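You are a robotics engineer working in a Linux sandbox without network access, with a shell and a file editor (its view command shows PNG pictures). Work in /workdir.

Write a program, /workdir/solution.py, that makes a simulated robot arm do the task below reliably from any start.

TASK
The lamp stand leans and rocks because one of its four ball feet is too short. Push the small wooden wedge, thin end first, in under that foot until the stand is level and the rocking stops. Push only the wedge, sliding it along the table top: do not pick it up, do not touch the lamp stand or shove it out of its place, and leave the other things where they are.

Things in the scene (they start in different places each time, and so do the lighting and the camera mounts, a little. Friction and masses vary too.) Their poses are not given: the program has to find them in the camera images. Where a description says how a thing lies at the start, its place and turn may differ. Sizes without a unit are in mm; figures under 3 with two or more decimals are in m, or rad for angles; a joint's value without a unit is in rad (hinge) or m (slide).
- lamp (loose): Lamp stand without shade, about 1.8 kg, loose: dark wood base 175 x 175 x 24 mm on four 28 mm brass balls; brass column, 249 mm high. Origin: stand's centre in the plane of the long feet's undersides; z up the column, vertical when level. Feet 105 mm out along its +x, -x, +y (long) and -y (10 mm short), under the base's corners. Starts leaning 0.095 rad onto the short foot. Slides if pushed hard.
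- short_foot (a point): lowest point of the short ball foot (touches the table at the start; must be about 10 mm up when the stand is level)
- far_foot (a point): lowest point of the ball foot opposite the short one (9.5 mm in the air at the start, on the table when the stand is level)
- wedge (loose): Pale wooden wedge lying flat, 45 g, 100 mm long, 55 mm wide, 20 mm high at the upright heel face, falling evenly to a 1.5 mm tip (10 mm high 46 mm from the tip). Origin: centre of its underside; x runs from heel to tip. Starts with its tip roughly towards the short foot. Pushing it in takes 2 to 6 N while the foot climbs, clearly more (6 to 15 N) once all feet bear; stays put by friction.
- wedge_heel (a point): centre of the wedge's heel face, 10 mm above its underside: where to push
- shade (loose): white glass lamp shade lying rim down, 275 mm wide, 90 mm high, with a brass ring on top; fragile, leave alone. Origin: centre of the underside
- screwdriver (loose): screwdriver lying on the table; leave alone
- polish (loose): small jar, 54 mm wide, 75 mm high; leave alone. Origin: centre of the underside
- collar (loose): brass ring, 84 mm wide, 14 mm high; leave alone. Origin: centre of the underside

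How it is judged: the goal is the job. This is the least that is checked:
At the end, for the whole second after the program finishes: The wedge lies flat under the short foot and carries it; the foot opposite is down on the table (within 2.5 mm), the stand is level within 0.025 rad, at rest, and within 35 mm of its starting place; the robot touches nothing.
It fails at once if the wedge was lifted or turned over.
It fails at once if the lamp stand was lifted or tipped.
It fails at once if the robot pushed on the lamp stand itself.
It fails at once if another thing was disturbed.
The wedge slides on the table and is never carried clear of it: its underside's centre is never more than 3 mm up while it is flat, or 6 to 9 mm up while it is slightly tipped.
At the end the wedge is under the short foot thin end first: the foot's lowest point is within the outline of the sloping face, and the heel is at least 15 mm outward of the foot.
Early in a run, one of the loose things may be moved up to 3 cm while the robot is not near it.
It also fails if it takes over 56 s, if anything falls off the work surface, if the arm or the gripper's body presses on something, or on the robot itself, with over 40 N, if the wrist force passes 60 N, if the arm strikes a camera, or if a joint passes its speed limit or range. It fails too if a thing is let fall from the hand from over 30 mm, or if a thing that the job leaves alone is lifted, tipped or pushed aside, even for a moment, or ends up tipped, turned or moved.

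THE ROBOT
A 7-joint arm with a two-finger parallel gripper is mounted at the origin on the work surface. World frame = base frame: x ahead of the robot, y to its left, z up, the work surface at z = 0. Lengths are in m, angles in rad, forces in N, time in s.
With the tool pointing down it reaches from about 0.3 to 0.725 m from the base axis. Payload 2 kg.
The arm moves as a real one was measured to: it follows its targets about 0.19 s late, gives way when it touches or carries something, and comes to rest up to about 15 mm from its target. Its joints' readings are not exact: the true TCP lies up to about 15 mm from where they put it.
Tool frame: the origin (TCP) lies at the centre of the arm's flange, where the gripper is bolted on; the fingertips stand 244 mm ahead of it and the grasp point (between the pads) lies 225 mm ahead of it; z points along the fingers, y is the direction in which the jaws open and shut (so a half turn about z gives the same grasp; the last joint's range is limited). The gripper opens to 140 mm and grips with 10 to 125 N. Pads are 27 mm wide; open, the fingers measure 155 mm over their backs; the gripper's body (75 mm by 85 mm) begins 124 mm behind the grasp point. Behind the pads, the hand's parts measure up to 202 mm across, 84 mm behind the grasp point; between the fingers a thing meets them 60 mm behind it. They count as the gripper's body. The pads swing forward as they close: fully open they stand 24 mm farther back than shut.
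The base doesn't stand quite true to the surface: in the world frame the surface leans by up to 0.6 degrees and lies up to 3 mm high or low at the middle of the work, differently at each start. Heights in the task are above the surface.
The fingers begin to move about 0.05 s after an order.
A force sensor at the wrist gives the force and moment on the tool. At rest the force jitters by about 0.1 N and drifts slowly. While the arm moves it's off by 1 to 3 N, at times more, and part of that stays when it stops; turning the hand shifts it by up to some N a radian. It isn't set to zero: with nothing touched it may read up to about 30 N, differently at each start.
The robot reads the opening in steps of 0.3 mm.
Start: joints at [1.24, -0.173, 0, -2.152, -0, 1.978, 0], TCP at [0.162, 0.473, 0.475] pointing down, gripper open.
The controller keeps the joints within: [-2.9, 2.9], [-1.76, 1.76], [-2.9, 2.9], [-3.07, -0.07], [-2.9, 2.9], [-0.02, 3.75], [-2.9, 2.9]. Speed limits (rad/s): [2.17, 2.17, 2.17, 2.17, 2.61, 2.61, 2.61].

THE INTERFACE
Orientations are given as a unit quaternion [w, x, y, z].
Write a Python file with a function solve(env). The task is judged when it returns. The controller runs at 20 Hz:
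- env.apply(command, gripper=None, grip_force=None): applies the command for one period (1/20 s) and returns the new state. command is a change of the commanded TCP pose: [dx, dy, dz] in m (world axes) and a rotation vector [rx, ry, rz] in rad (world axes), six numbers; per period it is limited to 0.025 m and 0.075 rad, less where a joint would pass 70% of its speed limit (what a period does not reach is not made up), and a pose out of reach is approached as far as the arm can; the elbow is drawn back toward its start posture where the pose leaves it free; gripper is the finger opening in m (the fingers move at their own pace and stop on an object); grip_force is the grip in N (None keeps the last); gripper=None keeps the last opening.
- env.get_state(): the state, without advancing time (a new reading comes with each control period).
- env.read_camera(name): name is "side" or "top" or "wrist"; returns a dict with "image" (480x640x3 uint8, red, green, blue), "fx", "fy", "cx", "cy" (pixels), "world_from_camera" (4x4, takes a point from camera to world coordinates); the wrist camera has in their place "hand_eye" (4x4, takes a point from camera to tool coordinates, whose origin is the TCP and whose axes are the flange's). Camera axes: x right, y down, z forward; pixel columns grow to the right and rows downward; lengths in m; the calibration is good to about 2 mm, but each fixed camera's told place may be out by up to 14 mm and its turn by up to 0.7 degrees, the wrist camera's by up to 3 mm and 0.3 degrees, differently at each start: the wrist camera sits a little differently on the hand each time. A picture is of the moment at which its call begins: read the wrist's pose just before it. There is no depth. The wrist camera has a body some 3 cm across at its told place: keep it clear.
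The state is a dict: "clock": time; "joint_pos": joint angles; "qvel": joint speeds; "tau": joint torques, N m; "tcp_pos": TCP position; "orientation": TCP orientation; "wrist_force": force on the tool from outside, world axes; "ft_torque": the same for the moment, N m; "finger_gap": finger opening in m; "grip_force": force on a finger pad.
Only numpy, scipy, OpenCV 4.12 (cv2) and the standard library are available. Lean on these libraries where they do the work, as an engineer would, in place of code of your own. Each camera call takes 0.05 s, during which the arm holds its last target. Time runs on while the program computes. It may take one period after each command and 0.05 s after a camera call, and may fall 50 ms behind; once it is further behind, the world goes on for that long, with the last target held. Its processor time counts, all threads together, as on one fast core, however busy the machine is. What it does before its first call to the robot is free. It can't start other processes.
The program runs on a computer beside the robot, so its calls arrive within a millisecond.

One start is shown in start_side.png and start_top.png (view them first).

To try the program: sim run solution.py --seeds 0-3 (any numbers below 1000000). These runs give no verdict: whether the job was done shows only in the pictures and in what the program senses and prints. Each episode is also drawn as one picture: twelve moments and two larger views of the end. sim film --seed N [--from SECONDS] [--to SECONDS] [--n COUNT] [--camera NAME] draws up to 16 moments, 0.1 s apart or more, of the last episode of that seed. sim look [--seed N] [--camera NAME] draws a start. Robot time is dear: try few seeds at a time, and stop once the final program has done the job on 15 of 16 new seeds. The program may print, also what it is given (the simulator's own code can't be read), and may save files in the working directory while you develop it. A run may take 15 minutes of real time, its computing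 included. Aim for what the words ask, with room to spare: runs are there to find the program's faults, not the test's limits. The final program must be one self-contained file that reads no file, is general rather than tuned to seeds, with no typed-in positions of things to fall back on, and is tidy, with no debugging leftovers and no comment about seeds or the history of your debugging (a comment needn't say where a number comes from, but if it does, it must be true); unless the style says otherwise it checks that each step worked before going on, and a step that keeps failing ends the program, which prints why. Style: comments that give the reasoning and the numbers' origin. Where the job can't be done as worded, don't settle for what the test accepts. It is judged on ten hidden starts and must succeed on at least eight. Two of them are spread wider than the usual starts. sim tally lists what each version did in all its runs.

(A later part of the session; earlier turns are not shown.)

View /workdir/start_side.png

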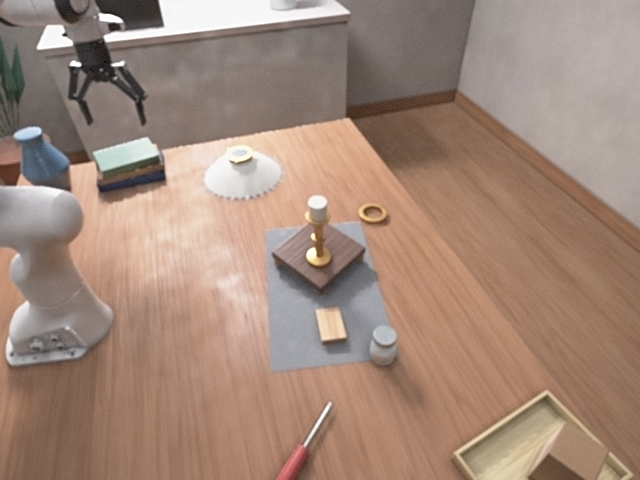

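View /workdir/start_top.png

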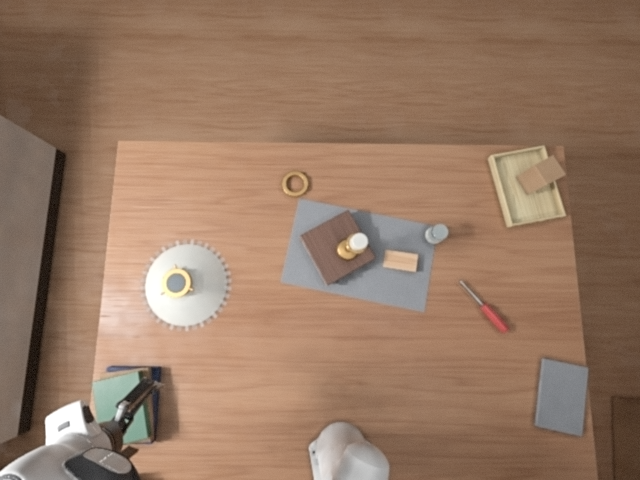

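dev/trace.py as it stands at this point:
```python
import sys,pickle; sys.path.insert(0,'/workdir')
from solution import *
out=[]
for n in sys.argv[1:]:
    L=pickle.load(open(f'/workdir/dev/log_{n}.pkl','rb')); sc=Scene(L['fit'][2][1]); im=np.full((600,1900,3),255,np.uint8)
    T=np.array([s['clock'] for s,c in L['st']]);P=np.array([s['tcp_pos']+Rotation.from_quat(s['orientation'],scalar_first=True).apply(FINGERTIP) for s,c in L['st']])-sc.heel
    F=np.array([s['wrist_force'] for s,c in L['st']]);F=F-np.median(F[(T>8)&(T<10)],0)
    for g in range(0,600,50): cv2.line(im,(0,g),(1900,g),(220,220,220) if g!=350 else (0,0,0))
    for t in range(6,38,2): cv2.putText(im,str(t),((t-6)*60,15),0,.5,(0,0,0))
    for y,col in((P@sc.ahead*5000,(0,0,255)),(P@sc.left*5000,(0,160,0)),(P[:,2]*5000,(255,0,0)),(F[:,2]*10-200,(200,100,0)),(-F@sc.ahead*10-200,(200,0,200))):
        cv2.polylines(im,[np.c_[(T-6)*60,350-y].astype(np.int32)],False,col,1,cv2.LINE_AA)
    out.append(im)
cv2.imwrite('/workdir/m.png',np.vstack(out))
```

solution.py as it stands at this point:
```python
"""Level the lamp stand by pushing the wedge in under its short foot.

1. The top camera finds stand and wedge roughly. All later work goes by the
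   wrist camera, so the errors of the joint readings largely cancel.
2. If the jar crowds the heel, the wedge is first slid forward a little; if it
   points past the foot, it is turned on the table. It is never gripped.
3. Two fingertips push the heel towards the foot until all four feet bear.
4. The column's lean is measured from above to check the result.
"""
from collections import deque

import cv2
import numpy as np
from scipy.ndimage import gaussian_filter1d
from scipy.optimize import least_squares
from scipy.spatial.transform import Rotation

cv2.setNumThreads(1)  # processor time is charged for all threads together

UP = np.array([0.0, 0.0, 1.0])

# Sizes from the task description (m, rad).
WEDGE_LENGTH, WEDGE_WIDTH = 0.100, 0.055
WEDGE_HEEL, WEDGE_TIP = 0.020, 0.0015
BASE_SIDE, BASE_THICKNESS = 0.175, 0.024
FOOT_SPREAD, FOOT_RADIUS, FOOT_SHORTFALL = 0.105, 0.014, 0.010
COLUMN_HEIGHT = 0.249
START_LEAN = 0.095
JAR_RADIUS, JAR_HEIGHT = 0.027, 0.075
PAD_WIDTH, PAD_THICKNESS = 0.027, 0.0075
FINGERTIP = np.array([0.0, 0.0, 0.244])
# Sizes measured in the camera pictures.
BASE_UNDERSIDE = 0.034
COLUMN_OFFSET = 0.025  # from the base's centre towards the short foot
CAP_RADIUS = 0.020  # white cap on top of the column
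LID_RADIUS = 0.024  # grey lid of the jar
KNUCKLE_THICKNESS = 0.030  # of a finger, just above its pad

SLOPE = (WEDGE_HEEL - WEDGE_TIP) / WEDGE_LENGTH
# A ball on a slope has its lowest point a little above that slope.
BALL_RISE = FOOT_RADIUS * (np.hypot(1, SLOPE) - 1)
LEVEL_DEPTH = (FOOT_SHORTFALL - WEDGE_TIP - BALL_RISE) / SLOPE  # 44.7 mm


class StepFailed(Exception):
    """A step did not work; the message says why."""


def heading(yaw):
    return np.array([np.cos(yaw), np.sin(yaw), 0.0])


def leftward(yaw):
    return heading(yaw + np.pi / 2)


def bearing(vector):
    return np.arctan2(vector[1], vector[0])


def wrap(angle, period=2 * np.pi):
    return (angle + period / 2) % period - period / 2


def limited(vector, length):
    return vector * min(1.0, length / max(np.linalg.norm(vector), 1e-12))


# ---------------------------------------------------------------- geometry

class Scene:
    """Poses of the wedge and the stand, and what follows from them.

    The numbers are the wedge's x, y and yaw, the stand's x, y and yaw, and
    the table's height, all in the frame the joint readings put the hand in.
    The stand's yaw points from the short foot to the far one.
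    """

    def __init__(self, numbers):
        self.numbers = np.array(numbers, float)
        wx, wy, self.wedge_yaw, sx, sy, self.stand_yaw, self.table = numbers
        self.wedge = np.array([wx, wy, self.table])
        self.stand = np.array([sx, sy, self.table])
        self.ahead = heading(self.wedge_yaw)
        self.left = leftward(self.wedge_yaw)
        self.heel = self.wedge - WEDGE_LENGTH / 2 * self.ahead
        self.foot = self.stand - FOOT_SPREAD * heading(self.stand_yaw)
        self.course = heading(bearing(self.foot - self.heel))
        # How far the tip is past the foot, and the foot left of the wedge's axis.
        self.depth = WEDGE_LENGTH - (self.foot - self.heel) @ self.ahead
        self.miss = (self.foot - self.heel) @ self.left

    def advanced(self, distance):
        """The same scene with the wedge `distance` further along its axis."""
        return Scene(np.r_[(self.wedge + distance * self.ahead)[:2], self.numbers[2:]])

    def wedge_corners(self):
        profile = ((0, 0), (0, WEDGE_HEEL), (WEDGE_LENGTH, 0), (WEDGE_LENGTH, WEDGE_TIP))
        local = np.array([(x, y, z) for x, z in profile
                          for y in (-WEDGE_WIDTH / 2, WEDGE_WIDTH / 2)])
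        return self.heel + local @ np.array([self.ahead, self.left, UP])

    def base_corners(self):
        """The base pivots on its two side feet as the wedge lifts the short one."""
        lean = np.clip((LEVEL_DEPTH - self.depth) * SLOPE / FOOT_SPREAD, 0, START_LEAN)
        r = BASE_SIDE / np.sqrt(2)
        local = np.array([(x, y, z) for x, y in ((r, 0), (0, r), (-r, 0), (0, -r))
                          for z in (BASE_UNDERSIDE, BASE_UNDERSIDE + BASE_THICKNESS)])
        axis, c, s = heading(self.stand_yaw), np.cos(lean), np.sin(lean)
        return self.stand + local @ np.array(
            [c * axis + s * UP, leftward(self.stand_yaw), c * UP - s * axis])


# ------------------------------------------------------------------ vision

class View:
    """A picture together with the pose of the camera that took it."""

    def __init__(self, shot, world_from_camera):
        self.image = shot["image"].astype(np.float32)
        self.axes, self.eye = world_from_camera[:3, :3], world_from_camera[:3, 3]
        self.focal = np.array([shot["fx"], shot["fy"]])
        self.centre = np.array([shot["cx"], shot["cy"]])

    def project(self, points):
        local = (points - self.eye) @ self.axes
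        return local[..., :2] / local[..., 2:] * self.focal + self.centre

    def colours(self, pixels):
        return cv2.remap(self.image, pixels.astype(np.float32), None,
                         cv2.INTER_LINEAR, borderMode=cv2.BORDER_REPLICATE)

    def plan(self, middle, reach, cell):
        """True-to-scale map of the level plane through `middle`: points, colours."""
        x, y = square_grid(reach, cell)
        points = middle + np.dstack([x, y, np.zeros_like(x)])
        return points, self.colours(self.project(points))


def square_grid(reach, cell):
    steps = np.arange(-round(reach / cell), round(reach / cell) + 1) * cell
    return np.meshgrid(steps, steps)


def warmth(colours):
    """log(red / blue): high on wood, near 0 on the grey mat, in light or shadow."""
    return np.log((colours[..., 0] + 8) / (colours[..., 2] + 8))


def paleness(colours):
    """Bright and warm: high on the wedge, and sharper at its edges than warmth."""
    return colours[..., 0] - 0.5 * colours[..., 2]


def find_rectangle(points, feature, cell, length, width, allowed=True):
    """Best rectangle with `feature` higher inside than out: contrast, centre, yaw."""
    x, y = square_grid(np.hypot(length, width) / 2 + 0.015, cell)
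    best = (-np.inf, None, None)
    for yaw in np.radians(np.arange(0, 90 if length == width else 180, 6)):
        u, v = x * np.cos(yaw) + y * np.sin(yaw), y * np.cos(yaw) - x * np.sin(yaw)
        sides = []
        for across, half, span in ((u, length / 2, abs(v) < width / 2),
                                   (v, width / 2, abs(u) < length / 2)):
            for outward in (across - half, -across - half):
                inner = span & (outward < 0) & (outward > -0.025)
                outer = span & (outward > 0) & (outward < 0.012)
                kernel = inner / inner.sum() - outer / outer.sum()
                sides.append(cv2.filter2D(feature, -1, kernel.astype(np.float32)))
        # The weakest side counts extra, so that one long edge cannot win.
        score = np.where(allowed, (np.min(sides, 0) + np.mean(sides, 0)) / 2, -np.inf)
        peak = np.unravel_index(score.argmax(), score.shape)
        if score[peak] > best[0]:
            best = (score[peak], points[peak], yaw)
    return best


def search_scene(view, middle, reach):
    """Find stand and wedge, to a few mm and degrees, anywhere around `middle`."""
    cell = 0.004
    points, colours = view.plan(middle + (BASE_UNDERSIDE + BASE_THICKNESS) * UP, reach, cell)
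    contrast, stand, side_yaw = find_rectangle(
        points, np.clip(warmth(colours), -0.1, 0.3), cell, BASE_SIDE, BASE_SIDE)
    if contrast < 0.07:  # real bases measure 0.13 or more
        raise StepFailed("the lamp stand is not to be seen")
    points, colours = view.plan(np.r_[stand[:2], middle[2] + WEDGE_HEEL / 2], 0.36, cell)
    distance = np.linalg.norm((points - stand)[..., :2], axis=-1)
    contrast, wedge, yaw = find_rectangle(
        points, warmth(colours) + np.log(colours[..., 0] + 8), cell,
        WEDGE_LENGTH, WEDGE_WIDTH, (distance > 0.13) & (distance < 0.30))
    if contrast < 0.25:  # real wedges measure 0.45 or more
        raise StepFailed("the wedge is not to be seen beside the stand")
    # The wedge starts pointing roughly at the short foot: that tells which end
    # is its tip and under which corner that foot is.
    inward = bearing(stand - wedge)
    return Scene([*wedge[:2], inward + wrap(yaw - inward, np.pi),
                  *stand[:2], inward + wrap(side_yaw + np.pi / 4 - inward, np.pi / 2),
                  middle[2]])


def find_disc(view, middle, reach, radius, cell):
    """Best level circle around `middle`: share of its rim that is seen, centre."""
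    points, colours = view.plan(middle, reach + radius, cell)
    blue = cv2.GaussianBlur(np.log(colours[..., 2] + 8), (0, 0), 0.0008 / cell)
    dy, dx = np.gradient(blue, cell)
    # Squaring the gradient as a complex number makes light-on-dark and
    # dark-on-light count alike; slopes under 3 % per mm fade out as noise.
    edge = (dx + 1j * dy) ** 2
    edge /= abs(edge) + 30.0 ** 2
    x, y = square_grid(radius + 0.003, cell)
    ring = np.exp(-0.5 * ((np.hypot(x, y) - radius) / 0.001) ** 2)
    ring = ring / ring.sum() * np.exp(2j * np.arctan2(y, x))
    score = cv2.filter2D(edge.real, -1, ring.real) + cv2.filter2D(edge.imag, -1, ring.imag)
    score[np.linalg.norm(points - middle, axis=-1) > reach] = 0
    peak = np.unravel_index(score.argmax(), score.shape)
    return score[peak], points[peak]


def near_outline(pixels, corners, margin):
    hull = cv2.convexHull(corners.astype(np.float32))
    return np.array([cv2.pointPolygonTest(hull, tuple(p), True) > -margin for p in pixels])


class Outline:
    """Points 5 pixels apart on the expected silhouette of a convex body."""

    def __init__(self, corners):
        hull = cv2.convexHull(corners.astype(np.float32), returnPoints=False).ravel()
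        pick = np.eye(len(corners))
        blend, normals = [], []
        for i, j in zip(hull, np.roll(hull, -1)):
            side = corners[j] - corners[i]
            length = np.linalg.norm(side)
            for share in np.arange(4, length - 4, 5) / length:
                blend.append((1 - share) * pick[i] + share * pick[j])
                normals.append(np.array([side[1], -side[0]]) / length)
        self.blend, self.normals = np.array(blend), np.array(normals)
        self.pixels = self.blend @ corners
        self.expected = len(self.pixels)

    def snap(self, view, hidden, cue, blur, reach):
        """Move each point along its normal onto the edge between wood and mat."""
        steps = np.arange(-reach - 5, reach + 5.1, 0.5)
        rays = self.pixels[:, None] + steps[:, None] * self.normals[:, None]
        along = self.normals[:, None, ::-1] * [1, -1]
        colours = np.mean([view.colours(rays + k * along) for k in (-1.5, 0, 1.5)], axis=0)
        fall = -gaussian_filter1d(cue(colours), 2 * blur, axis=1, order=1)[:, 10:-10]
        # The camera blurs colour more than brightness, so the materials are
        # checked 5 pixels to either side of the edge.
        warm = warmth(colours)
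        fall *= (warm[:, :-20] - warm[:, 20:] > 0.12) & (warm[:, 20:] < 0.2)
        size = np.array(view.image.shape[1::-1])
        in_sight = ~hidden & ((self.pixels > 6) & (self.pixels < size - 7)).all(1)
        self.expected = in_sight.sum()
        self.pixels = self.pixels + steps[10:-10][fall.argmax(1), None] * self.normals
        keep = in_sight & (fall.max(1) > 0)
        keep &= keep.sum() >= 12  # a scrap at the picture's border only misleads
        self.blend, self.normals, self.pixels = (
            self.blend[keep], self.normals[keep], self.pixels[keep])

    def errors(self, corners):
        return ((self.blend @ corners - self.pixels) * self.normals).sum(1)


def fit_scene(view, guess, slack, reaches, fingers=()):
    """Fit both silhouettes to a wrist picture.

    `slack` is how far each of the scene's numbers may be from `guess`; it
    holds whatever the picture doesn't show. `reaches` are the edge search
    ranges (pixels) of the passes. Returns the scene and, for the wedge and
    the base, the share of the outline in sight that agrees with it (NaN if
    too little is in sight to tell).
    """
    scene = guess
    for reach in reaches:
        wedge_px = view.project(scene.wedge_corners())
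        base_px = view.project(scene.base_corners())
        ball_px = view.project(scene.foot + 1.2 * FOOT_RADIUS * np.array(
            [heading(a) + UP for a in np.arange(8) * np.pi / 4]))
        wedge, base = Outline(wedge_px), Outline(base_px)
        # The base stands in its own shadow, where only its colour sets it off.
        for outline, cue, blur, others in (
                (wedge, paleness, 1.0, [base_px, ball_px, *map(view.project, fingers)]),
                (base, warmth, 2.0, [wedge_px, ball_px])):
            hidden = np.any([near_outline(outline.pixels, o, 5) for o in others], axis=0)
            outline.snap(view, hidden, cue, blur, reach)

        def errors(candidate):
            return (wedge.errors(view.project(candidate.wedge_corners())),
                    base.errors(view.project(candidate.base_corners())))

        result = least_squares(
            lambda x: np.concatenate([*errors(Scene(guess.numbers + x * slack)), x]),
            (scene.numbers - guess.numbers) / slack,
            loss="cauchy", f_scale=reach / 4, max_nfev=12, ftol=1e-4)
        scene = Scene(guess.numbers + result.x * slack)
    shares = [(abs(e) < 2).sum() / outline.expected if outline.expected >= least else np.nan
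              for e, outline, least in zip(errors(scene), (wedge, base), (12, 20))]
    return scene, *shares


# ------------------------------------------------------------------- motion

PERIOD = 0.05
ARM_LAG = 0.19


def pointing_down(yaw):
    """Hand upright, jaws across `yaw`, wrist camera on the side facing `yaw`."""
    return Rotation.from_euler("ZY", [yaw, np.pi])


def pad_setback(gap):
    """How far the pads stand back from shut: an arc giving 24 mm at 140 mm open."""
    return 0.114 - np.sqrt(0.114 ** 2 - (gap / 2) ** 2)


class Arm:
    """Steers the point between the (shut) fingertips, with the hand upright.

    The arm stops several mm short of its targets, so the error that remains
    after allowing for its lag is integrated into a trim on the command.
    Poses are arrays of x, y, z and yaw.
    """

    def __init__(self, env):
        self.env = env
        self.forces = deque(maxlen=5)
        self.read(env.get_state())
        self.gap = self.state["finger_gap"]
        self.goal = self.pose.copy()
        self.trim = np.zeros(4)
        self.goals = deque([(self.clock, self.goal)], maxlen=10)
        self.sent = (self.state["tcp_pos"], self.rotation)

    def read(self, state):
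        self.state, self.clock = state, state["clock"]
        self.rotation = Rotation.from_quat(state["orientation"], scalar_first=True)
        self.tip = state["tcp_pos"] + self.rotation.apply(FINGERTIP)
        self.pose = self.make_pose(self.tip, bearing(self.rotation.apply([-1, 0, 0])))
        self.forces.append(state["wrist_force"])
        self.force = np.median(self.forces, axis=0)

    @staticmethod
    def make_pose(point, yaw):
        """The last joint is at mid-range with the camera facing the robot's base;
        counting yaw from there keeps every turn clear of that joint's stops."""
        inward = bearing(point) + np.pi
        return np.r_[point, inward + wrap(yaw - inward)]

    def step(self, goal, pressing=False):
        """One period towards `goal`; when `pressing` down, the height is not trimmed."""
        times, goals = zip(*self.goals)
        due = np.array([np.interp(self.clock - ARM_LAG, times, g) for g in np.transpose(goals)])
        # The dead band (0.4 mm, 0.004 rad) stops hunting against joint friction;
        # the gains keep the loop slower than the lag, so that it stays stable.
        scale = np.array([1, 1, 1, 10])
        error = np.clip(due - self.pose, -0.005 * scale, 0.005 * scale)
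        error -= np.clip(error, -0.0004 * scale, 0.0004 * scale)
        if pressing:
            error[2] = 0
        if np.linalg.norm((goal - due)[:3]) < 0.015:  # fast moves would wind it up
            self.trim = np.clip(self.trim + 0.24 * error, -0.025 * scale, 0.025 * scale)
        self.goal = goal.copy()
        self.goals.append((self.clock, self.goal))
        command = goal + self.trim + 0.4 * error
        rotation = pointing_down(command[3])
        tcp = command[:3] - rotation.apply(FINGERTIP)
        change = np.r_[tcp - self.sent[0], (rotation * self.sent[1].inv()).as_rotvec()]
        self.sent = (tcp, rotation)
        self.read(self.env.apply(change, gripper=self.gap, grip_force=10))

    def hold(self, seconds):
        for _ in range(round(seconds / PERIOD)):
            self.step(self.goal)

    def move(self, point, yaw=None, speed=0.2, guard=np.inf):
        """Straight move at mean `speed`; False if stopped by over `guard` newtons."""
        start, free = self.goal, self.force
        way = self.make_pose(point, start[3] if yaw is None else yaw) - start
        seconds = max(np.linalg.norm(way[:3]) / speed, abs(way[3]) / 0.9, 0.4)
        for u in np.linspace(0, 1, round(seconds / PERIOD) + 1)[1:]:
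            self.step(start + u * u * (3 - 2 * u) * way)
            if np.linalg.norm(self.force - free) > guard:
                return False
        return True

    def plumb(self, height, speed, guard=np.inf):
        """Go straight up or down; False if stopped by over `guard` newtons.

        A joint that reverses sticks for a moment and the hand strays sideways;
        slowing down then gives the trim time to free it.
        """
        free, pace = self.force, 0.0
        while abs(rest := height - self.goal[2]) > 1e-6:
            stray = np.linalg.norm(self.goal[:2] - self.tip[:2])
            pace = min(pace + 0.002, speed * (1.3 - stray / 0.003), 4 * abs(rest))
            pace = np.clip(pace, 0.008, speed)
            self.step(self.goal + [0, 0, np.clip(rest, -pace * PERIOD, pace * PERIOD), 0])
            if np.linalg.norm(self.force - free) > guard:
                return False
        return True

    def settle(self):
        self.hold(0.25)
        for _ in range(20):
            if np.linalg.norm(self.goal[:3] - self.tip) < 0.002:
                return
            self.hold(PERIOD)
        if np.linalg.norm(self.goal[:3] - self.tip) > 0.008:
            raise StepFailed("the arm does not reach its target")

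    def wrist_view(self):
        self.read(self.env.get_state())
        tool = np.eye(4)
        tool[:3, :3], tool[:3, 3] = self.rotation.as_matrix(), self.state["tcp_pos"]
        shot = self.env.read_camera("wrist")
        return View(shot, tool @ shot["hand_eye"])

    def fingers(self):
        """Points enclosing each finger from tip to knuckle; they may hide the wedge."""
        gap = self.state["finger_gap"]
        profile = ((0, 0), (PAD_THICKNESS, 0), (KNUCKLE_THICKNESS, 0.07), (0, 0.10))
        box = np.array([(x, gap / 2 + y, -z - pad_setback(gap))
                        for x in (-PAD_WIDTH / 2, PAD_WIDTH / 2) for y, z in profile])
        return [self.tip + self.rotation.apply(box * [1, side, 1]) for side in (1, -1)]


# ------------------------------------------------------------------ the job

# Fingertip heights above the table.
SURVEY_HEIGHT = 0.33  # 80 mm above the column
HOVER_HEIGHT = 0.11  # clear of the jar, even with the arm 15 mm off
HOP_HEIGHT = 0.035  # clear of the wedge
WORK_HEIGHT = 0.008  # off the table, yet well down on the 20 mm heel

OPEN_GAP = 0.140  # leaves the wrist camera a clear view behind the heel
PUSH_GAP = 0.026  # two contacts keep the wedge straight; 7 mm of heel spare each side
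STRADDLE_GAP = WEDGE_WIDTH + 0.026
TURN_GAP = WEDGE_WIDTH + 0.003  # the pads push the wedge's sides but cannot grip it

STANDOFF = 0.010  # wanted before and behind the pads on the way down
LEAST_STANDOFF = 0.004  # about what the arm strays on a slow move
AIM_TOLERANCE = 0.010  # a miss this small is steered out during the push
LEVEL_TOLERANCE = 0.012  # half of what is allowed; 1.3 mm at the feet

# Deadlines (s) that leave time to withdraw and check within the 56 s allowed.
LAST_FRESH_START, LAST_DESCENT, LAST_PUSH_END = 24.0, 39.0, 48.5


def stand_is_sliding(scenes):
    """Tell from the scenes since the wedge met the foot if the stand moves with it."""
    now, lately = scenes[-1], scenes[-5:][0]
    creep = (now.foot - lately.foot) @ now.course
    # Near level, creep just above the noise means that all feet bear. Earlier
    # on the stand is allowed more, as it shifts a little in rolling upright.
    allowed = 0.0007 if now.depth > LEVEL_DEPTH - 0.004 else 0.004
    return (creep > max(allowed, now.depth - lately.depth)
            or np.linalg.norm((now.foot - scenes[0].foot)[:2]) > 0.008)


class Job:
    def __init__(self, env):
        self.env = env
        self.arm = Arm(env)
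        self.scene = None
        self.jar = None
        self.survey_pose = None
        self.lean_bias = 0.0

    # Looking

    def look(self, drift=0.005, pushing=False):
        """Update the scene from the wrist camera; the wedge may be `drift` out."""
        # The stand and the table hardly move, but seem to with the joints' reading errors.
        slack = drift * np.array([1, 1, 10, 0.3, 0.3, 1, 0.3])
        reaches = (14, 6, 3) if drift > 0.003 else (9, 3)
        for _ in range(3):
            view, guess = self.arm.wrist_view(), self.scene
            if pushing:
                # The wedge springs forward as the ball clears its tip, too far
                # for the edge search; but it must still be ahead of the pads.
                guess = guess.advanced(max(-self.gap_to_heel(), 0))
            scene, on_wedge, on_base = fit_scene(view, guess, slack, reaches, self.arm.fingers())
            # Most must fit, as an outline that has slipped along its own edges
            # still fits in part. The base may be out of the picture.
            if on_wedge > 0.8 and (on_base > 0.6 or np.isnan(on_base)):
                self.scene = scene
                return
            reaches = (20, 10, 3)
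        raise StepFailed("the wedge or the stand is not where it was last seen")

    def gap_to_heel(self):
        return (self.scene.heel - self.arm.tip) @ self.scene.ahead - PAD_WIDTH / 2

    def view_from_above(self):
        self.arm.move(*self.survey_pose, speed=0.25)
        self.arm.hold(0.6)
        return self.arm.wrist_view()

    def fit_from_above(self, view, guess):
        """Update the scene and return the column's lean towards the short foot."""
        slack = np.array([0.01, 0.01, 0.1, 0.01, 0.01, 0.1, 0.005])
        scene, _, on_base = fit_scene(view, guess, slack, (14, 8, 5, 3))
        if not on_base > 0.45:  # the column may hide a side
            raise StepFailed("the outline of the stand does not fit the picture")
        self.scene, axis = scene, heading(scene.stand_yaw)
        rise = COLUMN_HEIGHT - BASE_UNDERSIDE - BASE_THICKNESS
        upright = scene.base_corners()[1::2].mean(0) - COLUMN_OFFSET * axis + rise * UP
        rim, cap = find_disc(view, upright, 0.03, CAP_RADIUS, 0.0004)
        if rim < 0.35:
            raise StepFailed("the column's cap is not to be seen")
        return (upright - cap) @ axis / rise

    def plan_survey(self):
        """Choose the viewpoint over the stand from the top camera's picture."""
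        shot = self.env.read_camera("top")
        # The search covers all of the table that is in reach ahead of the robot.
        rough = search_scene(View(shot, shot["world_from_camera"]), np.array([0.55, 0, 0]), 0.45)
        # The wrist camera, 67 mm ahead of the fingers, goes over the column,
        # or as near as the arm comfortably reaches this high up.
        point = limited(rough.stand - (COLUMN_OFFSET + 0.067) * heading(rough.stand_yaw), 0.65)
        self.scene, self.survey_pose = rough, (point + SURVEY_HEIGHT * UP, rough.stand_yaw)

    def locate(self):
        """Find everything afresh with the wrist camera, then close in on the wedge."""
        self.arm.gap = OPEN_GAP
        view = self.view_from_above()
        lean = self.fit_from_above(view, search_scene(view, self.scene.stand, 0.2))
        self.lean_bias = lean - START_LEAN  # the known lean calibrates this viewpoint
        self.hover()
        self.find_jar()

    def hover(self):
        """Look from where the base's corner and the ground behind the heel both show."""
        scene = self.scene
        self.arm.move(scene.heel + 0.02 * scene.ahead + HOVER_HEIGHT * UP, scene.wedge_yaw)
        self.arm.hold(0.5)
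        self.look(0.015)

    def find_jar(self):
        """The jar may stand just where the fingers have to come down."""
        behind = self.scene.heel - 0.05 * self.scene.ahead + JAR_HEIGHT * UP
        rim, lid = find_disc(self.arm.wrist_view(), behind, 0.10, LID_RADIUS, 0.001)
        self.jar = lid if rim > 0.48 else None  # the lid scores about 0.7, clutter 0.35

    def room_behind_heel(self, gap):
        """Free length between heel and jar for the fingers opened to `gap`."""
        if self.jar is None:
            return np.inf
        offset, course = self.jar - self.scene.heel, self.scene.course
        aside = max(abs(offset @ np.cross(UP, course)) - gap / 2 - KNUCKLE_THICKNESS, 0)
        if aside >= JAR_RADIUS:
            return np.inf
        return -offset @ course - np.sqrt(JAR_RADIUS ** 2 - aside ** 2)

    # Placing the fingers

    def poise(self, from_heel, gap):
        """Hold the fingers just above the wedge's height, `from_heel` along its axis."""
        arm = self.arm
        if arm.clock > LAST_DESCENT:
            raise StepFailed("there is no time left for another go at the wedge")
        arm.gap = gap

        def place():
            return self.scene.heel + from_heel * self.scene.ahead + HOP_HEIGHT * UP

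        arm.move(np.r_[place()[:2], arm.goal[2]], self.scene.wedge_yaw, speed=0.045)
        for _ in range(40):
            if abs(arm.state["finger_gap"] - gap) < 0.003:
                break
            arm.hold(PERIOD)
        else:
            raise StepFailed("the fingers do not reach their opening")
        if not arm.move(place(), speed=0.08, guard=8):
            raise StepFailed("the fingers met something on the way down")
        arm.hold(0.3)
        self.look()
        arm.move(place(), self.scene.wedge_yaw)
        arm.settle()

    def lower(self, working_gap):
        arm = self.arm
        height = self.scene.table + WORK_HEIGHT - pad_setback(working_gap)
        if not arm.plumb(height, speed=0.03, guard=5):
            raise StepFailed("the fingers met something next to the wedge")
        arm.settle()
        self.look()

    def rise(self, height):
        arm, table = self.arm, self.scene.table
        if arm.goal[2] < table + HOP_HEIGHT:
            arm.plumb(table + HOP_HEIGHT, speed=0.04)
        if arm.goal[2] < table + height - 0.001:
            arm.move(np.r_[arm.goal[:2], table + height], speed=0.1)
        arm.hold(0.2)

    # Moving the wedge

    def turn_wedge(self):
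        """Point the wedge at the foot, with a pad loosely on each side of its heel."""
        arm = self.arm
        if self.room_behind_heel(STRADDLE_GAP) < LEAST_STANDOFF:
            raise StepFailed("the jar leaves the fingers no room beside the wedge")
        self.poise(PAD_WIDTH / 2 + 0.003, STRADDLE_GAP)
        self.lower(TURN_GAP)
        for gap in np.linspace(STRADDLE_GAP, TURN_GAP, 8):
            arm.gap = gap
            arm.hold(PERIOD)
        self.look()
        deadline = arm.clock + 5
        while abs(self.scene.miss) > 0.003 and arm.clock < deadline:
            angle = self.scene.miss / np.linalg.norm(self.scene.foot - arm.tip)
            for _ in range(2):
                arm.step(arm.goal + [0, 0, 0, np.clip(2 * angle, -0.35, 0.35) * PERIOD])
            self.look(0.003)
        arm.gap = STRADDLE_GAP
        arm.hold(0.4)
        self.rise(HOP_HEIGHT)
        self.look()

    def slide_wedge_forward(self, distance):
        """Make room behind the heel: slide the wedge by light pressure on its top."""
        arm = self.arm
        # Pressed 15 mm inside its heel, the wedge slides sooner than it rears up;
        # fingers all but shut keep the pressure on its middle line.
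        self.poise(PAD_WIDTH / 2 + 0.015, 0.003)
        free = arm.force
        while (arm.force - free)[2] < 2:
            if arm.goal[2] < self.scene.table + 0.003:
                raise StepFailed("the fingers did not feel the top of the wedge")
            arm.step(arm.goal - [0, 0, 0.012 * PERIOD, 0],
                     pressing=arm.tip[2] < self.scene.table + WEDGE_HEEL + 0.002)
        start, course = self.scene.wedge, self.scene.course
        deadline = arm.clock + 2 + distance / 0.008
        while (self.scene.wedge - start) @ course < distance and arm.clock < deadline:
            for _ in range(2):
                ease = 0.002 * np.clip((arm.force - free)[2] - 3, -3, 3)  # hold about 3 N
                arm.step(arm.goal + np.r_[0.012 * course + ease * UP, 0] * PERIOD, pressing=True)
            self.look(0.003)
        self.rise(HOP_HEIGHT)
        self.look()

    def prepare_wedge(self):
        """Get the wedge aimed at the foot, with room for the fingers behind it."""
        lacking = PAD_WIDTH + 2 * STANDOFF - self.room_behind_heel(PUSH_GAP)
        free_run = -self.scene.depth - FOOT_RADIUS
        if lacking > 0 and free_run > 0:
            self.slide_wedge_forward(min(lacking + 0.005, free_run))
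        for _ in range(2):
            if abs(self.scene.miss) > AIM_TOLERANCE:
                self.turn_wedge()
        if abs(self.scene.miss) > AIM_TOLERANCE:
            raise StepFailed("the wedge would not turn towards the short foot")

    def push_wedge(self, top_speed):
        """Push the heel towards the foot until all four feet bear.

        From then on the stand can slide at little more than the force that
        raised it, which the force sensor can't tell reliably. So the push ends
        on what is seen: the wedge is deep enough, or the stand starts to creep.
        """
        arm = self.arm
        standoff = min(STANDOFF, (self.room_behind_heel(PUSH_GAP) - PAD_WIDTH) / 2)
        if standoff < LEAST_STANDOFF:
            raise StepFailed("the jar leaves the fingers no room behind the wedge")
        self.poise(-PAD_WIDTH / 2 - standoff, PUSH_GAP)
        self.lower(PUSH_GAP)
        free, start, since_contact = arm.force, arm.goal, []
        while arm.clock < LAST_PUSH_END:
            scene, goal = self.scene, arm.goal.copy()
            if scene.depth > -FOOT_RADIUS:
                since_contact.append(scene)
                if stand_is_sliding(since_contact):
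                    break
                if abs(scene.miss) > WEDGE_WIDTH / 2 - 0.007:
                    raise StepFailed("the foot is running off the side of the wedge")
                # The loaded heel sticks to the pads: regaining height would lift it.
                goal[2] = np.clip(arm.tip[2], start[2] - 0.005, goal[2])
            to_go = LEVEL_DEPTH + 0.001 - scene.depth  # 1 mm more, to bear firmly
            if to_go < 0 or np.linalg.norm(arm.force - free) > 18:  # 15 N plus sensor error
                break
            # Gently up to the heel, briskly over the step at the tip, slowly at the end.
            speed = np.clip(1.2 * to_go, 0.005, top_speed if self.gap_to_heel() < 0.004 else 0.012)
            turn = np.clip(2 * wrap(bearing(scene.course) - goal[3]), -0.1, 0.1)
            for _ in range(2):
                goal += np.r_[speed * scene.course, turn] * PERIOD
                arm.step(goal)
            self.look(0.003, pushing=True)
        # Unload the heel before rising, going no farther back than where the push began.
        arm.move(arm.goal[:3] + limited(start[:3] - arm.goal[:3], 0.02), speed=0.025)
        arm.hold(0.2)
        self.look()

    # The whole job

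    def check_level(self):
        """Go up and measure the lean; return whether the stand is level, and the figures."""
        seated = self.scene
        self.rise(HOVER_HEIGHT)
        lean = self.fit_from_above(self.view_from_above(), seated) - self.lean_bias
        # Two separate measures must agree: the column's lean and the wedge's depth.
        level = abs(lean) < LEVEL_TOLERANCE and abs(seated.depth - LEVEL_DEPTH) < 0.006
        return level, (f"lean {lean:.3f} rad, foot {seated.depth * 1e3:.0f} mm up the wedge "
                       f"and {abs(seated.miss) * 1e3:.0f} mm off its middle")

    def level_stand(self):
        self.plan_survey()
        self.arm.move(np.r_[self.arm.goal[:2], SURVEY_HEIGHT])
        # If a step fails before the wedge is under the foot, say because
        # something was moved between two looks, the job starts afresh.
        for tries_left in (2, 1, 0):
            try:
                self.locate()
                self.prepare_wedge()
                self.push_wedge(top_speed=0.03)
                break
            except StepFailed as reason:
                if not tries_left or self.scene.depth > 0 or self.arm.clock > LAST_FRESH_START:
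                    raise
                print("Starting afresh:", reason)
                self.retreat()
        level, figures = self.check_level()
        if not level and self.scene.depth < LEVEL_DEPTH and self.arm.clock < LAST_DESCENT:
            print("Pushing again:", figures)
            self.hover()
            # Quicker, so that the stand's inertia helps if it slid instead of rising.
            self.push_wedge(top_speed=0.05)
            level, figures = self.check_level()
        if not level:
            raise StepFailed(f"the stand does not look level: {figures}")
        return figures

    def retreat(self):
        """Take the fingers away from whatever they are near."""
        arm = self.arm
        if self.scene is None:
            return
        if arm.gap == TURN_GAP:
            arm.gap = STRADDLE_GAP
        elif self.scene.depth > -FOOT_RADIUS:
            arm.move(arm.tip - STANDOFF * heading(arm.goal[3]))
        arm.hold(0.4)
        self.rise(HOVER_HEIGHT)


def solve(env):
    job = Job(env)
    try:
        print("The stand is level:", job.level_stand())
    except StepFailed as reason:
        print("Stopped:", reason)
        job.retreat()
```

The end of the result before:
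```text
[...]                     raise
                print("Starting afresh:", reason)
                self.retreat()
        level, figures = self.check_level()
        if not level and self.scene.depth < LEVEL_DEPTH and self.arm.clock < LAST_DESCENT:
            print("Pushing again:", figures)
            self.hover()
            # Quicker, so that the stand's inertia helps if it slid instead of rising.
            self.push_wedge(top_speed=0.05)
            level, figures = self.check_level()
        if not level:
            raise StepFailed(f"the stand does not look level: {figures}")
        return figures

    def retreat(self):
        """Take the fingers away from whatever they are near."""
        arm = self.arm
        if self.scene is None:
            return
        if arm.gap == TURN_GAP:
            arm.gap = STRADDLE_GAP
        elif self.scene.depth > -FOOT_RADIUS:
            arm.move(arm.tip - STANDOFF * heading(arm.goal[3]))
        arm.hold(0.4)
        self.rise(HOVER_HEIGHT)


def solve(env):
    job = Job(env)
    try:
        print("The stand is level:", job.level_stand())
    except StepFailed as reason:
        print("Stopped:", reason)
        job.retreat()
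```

```bash
cd /workdir; python3 - <<'E'
s=open('solution.py').read()
def rep(a,b):
    global s
    assert s.count(a)==1,a
    s=s.replace(a,b)
rep("WORK_HEIGHT = 0.008","WORK_HEIGHT = 0.009")
rep("counting yaw from there keeps every turn clear of that joint's stops.","counting yaw from there makes turns go the way round that its range allows.")
rep("        self.lean_bias = 0.0\n","        self.lean_bias = 0.0\n        self.stand_start = None\n")
rep("calibrates this viewpoint\n","calibrates this viewpoint\n        self.stand_start = self.scene.stand\n")
rep('''        return level, (f"lean''','''        shift = np.linalg.norm((self.scene.stand - self.stand_start)[:2])
        return level, (f"lean''')
rep('''mm off its middle")''','''mm off its middle, "
                       f"stand shifted {shift * 1e3:.0f} mm")''')
rep("STRADDLE_GAP = WEDGE_WIDTH + 0.026","STRADDLE_GAP = WEDGE_WIDTH + 0.026  # the hand may stray 9 mm going up or down")
rep("PERIOD = 0.05\nARM_LAG = 0.19","PERIOD, ARM_LAG = 0.05, 0.19  # s, from the robot's description")
open('solution.py','w').write(s)
E
sim run solution.py --seeds 1000-1003; sim tally | tail -3
cat > dev/ends.py <<'E'
import cv2,numpy as np,glob,sys
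I=[cv2.putText(cv2.resize(cv2.imread(sorted(glob.glob(f'/workdir/pics/film_*_{s}.png'))[-1])[675:],None,fx=.8,fy=.8),s,(5,45),0,.8,(0,0,0),2) for s in sys.argv[1:]]
cv2.imwrite('/workdir/m.png',np.vstack([np.hstack(I[i:i+2]) for i in range(0,len(I),2)]))
E
python3 dev/ends.py 1000 1001 1002 1003
```

View /workdir/m.png

```text
seed 1000: ran (26.57 s, 0.32 s of it while the program computed)
  peaks (forces smoothed over 0.04 s; joint_speed as a share of its limit): {'wrist_N': 4.18, 'joint_speed': 0.36}
  printed:
    The stand is level: lean -0.001 rad, foot 44 mm up the wedge and 1 mm off its middle, stand shifted 2 mm
seed 1001: ran (37.41 s, 0.26 s of it while the program computed)
  peaks (forces smoothed over 0.04 s; joint_speed as a share of its limit): {'wrist_N': 3.53, 'joint_speed': 0.34}
  printed:
    The stand is level: lean 0.001 rad, foot 44 mm up the wedge and 0 mm off its middle, stand shifted 2 mm
seed 1002: ran (36.72 s, 0.32 s of it while the program computed)
  peaks (forces smoothed over 0.04 s; joint_speed as a share of its limit): {'wrist_N': 3.14, 'joint_speed': 0.33}
  printed:
    The stand is level: lean -0.000 rad, foot 44 mm up the wedge and 1 mm off its middle, stand shifted 3 mm
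seed 1003: ran (36.13 s, 0.28 s of it while the program computed)
  peaks (forces smoothed over 0.04 s; joint_speed as a share of its limit): {'wrist_N': 3.73, 'joint_speed': 0.33}
  printed:
    The stand is level: lean -0.002 rad, foot 45 mm up the wedge and 0 mm off its middle, stand shifted 2 mm
seed 1000 drawn, picture: /workdir/pics/film_20_1000.png
seed 1001 drawn, picture: /workdir/pics/film_20_1001.png
seed 1002 drawn, picture: /workdir/pics/film_20_1002.png
seed 1003 drawn, picture: /workdir/pics/film_20_1003.png
4 run
version 7, dev/logged.py: 4 runs, on seeds 26,41,43,53; peak wrist force 6 N, highest fall 0 mm, largest shift of a thing to be left alone 28 mm
version 8, dev/logged.py: 1 runs, on seeds 17; peak wrist force 4 N, highest fall 0 mm, largest shift of a thing to be left alone 26 mm
version 9, solution.py as it stands: 4 runs, on seeds 1000-1003; peak wrist force 4 N, highest fall 0 mm, largest shift of a thing to be left alone 26 mm
```

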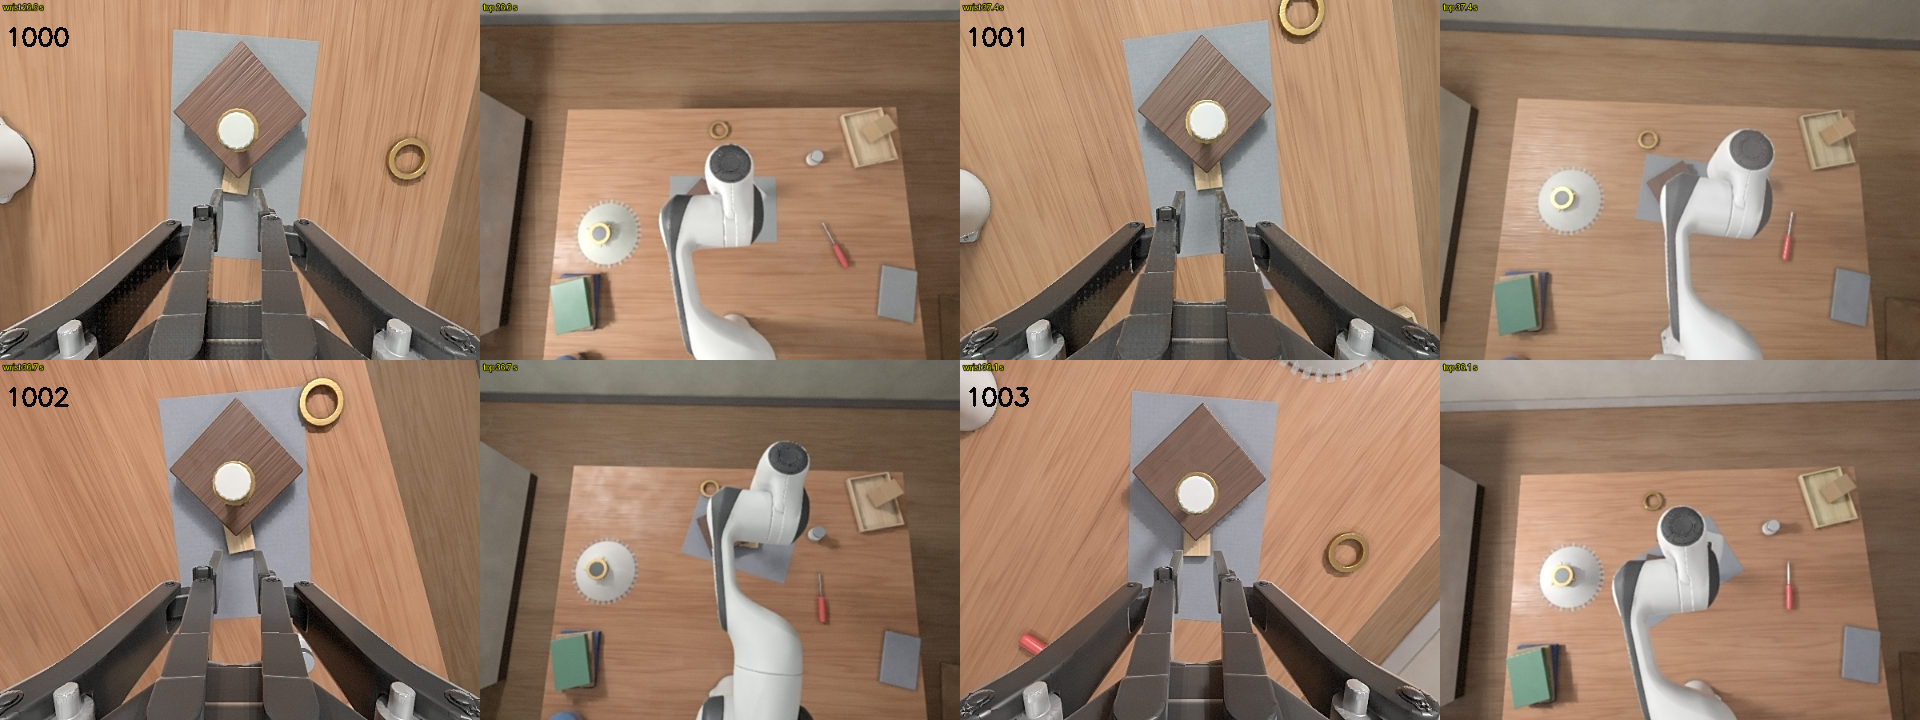

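```bash
cd /workdir; sim run solution.py --seeds 1004-1009 | grep -v -E "drawn|printed" | tee dev/b.txt; if ! grep -q -E "Stopped|stopped" dev/b.txt; then sim run solution.py --seeds 1010-1015 | grep -v -E "drawn|printed"; fi; sim tally; python3 dev/ends.py $(seq 1004 1015)
```

View /workdir/m.png

```text
seed 1004: ran (26.42 s, 0.47 s of it while the program computed)
  peaks (forces smoothed over 0.04 s; joint_speed as a share of its limit): {'wrist_N': 5.93, 'joint_speed': 0.32}
    The stand is level: lean -0.004 rad, foot 45 mm up the wedge and 0 mm off its middle, stand shifted 4 mm
seed 1005: ran (36.86 s, 0.61 s of it while the program computed)
  peaks (forces smoothed over 0.04 s; joint_speed as a share of its limit): {'wrist_N': 4.66, 'joint_speed': 0.31}
    The stand is level: lean 0.002 rad, foot 44 mm up the wedge and 1 mm off its middle, stand shifted 3 mm
seed 1006: ran (27.67 s, 0.53 s of it while the program computed)
  peaks (forces smoothed over 0.04 s; joint_speed as a share of its limit): {'wrist_N': 3.25, 'joint_speed': 0.34}
    The stand is level: lean 0.001 rad, foot 44 mm up the wedge and 1 mm off its middle, stand shifted 3 mm
seed 1007: ran (27.88 s, 0.43 s of it while the program computed)
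  peaks (forces smoothed over 0.04 s; joint_speed as a share of its limit): {'wrist_N': 4.17, 'joint_speed': 0.37}
    The stand is level: lean -0.000 rad, foot 44 mm up the wedge and 1 mm off its middle, stand shifted 2 mm
seed 1008: ran (35.85 s, 0.4 s of it while the program computed)
  peaks (forces smoothed over 0.04 s; joint_speed as a share of its limit): {'wrist_N': 3.32, 'joint_speed': 0.34}
    The stand is level: lean -0.003 rad, foot 44 mm up the wedge and 1 mm off its middle, stand shifted 2 mm
seed 1009: ran (27.42 s, 0.42 s of it while the program computed)
  peaks (forces smoothed over 0.04 s; joint_speed as a share of its limit): {'wrist_N': 4.59, 'joint_speed': 0.33}
    The stand is level: lean -0.000 rad, foot 45 mm up the wedge and 0 mm off its middle, stand shifted 3 mm
6 run
seed 1010: ran (36.29 s, 0.39 s of it while the program computed)
  peaks (forces smoothed over 0.04 s; joint_speed as a share of its limit): {'wrist_N': 3.34, 'joint_speed': 0.31}
    The stand is level: lean -0.003 rad, foot 44 mm up the wedge and 0 mm off its middle, stand shifted 2 mm
seed 1011: ran (36.4 s, 0.3 s of it while the program computed)
  peaks (forces smoothed over 0.04 s; joint_speed as a share of its limit): {'wrist_N': 3.69, 'joint_speed': 0.4}
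    The stand is level: lean -0.003 rad, foot 45 mm up the wedge and 0 mm off its middle, stand shifted 2 mm
seed 1012: ran (38.08 s, 0.13 s of it while the program computed)
  peaks (forces smoothed over 0.04 s; joint_speed as a share of its limit): {'wrist_N': 4.72, 'joint_speed': 0.3}
    The stand is level: lean -0.002 rad, foot 44 mm up the wedge and 1 mm off its middle, stand shifted 4 mm
seed 1013: ran (37.15 s, 0.5 s of it while the program computed)
  peaks (forces smoothed over 0.04 s; joint_speed as a share of its limit): {'wrist_N': 5.18, 'joint_speed': 0.36}
    The stand is level: lean -0.003 rad, foot 45 mm up the wedge and 1 mm off its middle, stand shifted 2 mm
seed 1014: ran (26.66 s, 0.41 s of it while the program computed)
  peaks (forces smoothed over 0.04 s; joint_speed as a share of its limit): {'wrist_N': 3.04, 'joint_speed': 0.3}
    The stand is level: lean -0.003 rad, foot 44 mm up the wedge and 0 mm off its middle, stand shifted 3 mm
seed 1015: ran (25.6 s, 0.4 s of it while the program computed)
  peaks (forces smoothed over 0.04 s; joint_speed as a share of its limit): {'wrist_N': 4.64, 'joint_speed': 0.32}
    The stand is level: lean -0.002 rad, foot 45 mm up the wedge and 0 mm off its middle, stand shifted 7 mm
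6 run
version 1, dev/p0.py: 1 runs, on seeds 0; peak wrist force 0 N, highest fall 0 mm, largest shift of a thing to be left alone 0 mm
version 2, dev/p1.py: 2 runs, on seeds 3,45; peak wrist force 2 N, highest fall 0 mm, largest shift of a thing to be left alone 0 mm
version 3, dev/logged.py: 1 runs, on seeds 3; peak wrist force 6 N, highest fall 0 mm, largest shift of a thing to be left alone 73 mm
version 4, dev/logged.py: 1 runs, on seeds 43; peak wrist force 4 N, highest fall 0 mm, largest shift of a thing to be left alone 27 mm
version 5, dev/logged.py: 2 runs, on seeds 43,45; peak wrist force 15 N, highest fall 0 mm, largest shift of a thing to be left alone 27 mm
version 6, dev/logged.py: 4 runs, on seeds 7,41,43,59; peak wrist force 7 N, highest fall 0 mm, largest shift of a thing to be left alone 42 mm
version 7, dev/logged.py: 4 runs, on seeds 26,41,43,53; peak wrist force 6 N, highest fall 0 mm, largest shift of a thing to be left alone 28 mm
version 8, dev/logged.py: 1 runs, on seeds 17; peak wrist force 4 N, highest fall 0 mm, largest shift of a thing to be left alone 26 mm
version 9, solution.py as it stands: 16 runs, on seeds 1000-1015; peak wrist force 6 N, highest fall 0 mm, largest shift of a thing to be left alone 31 mm
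```

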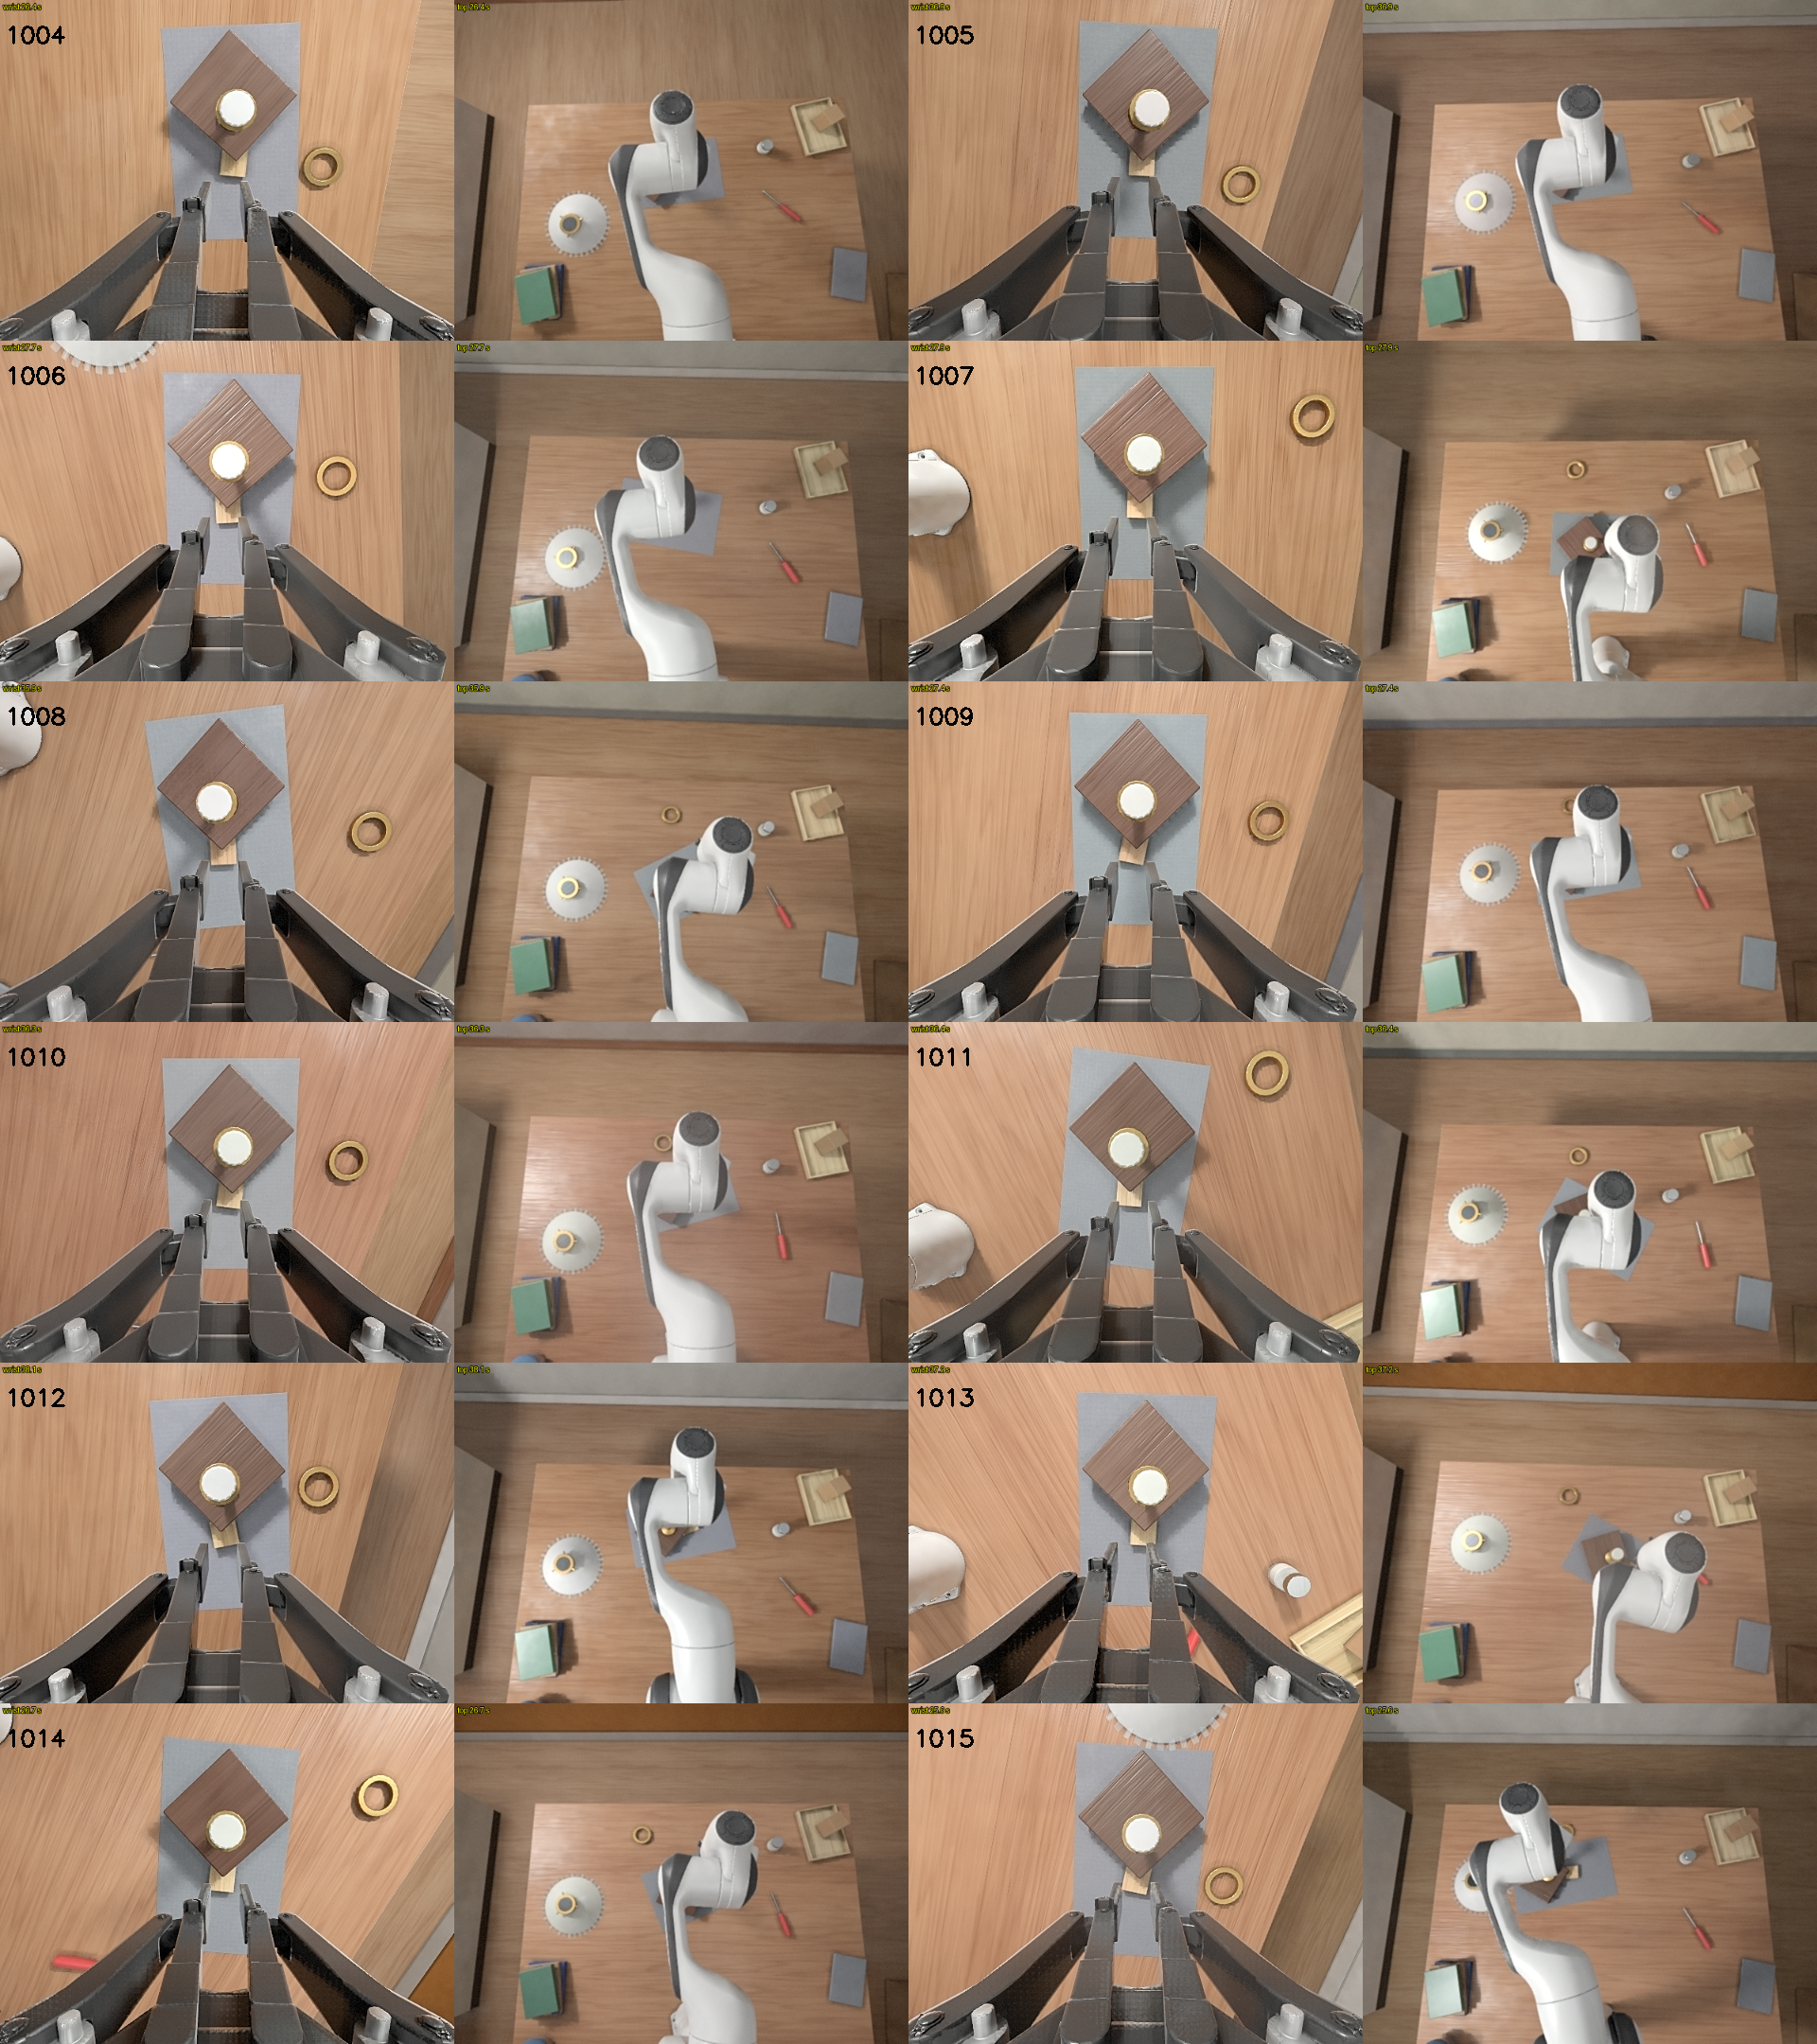

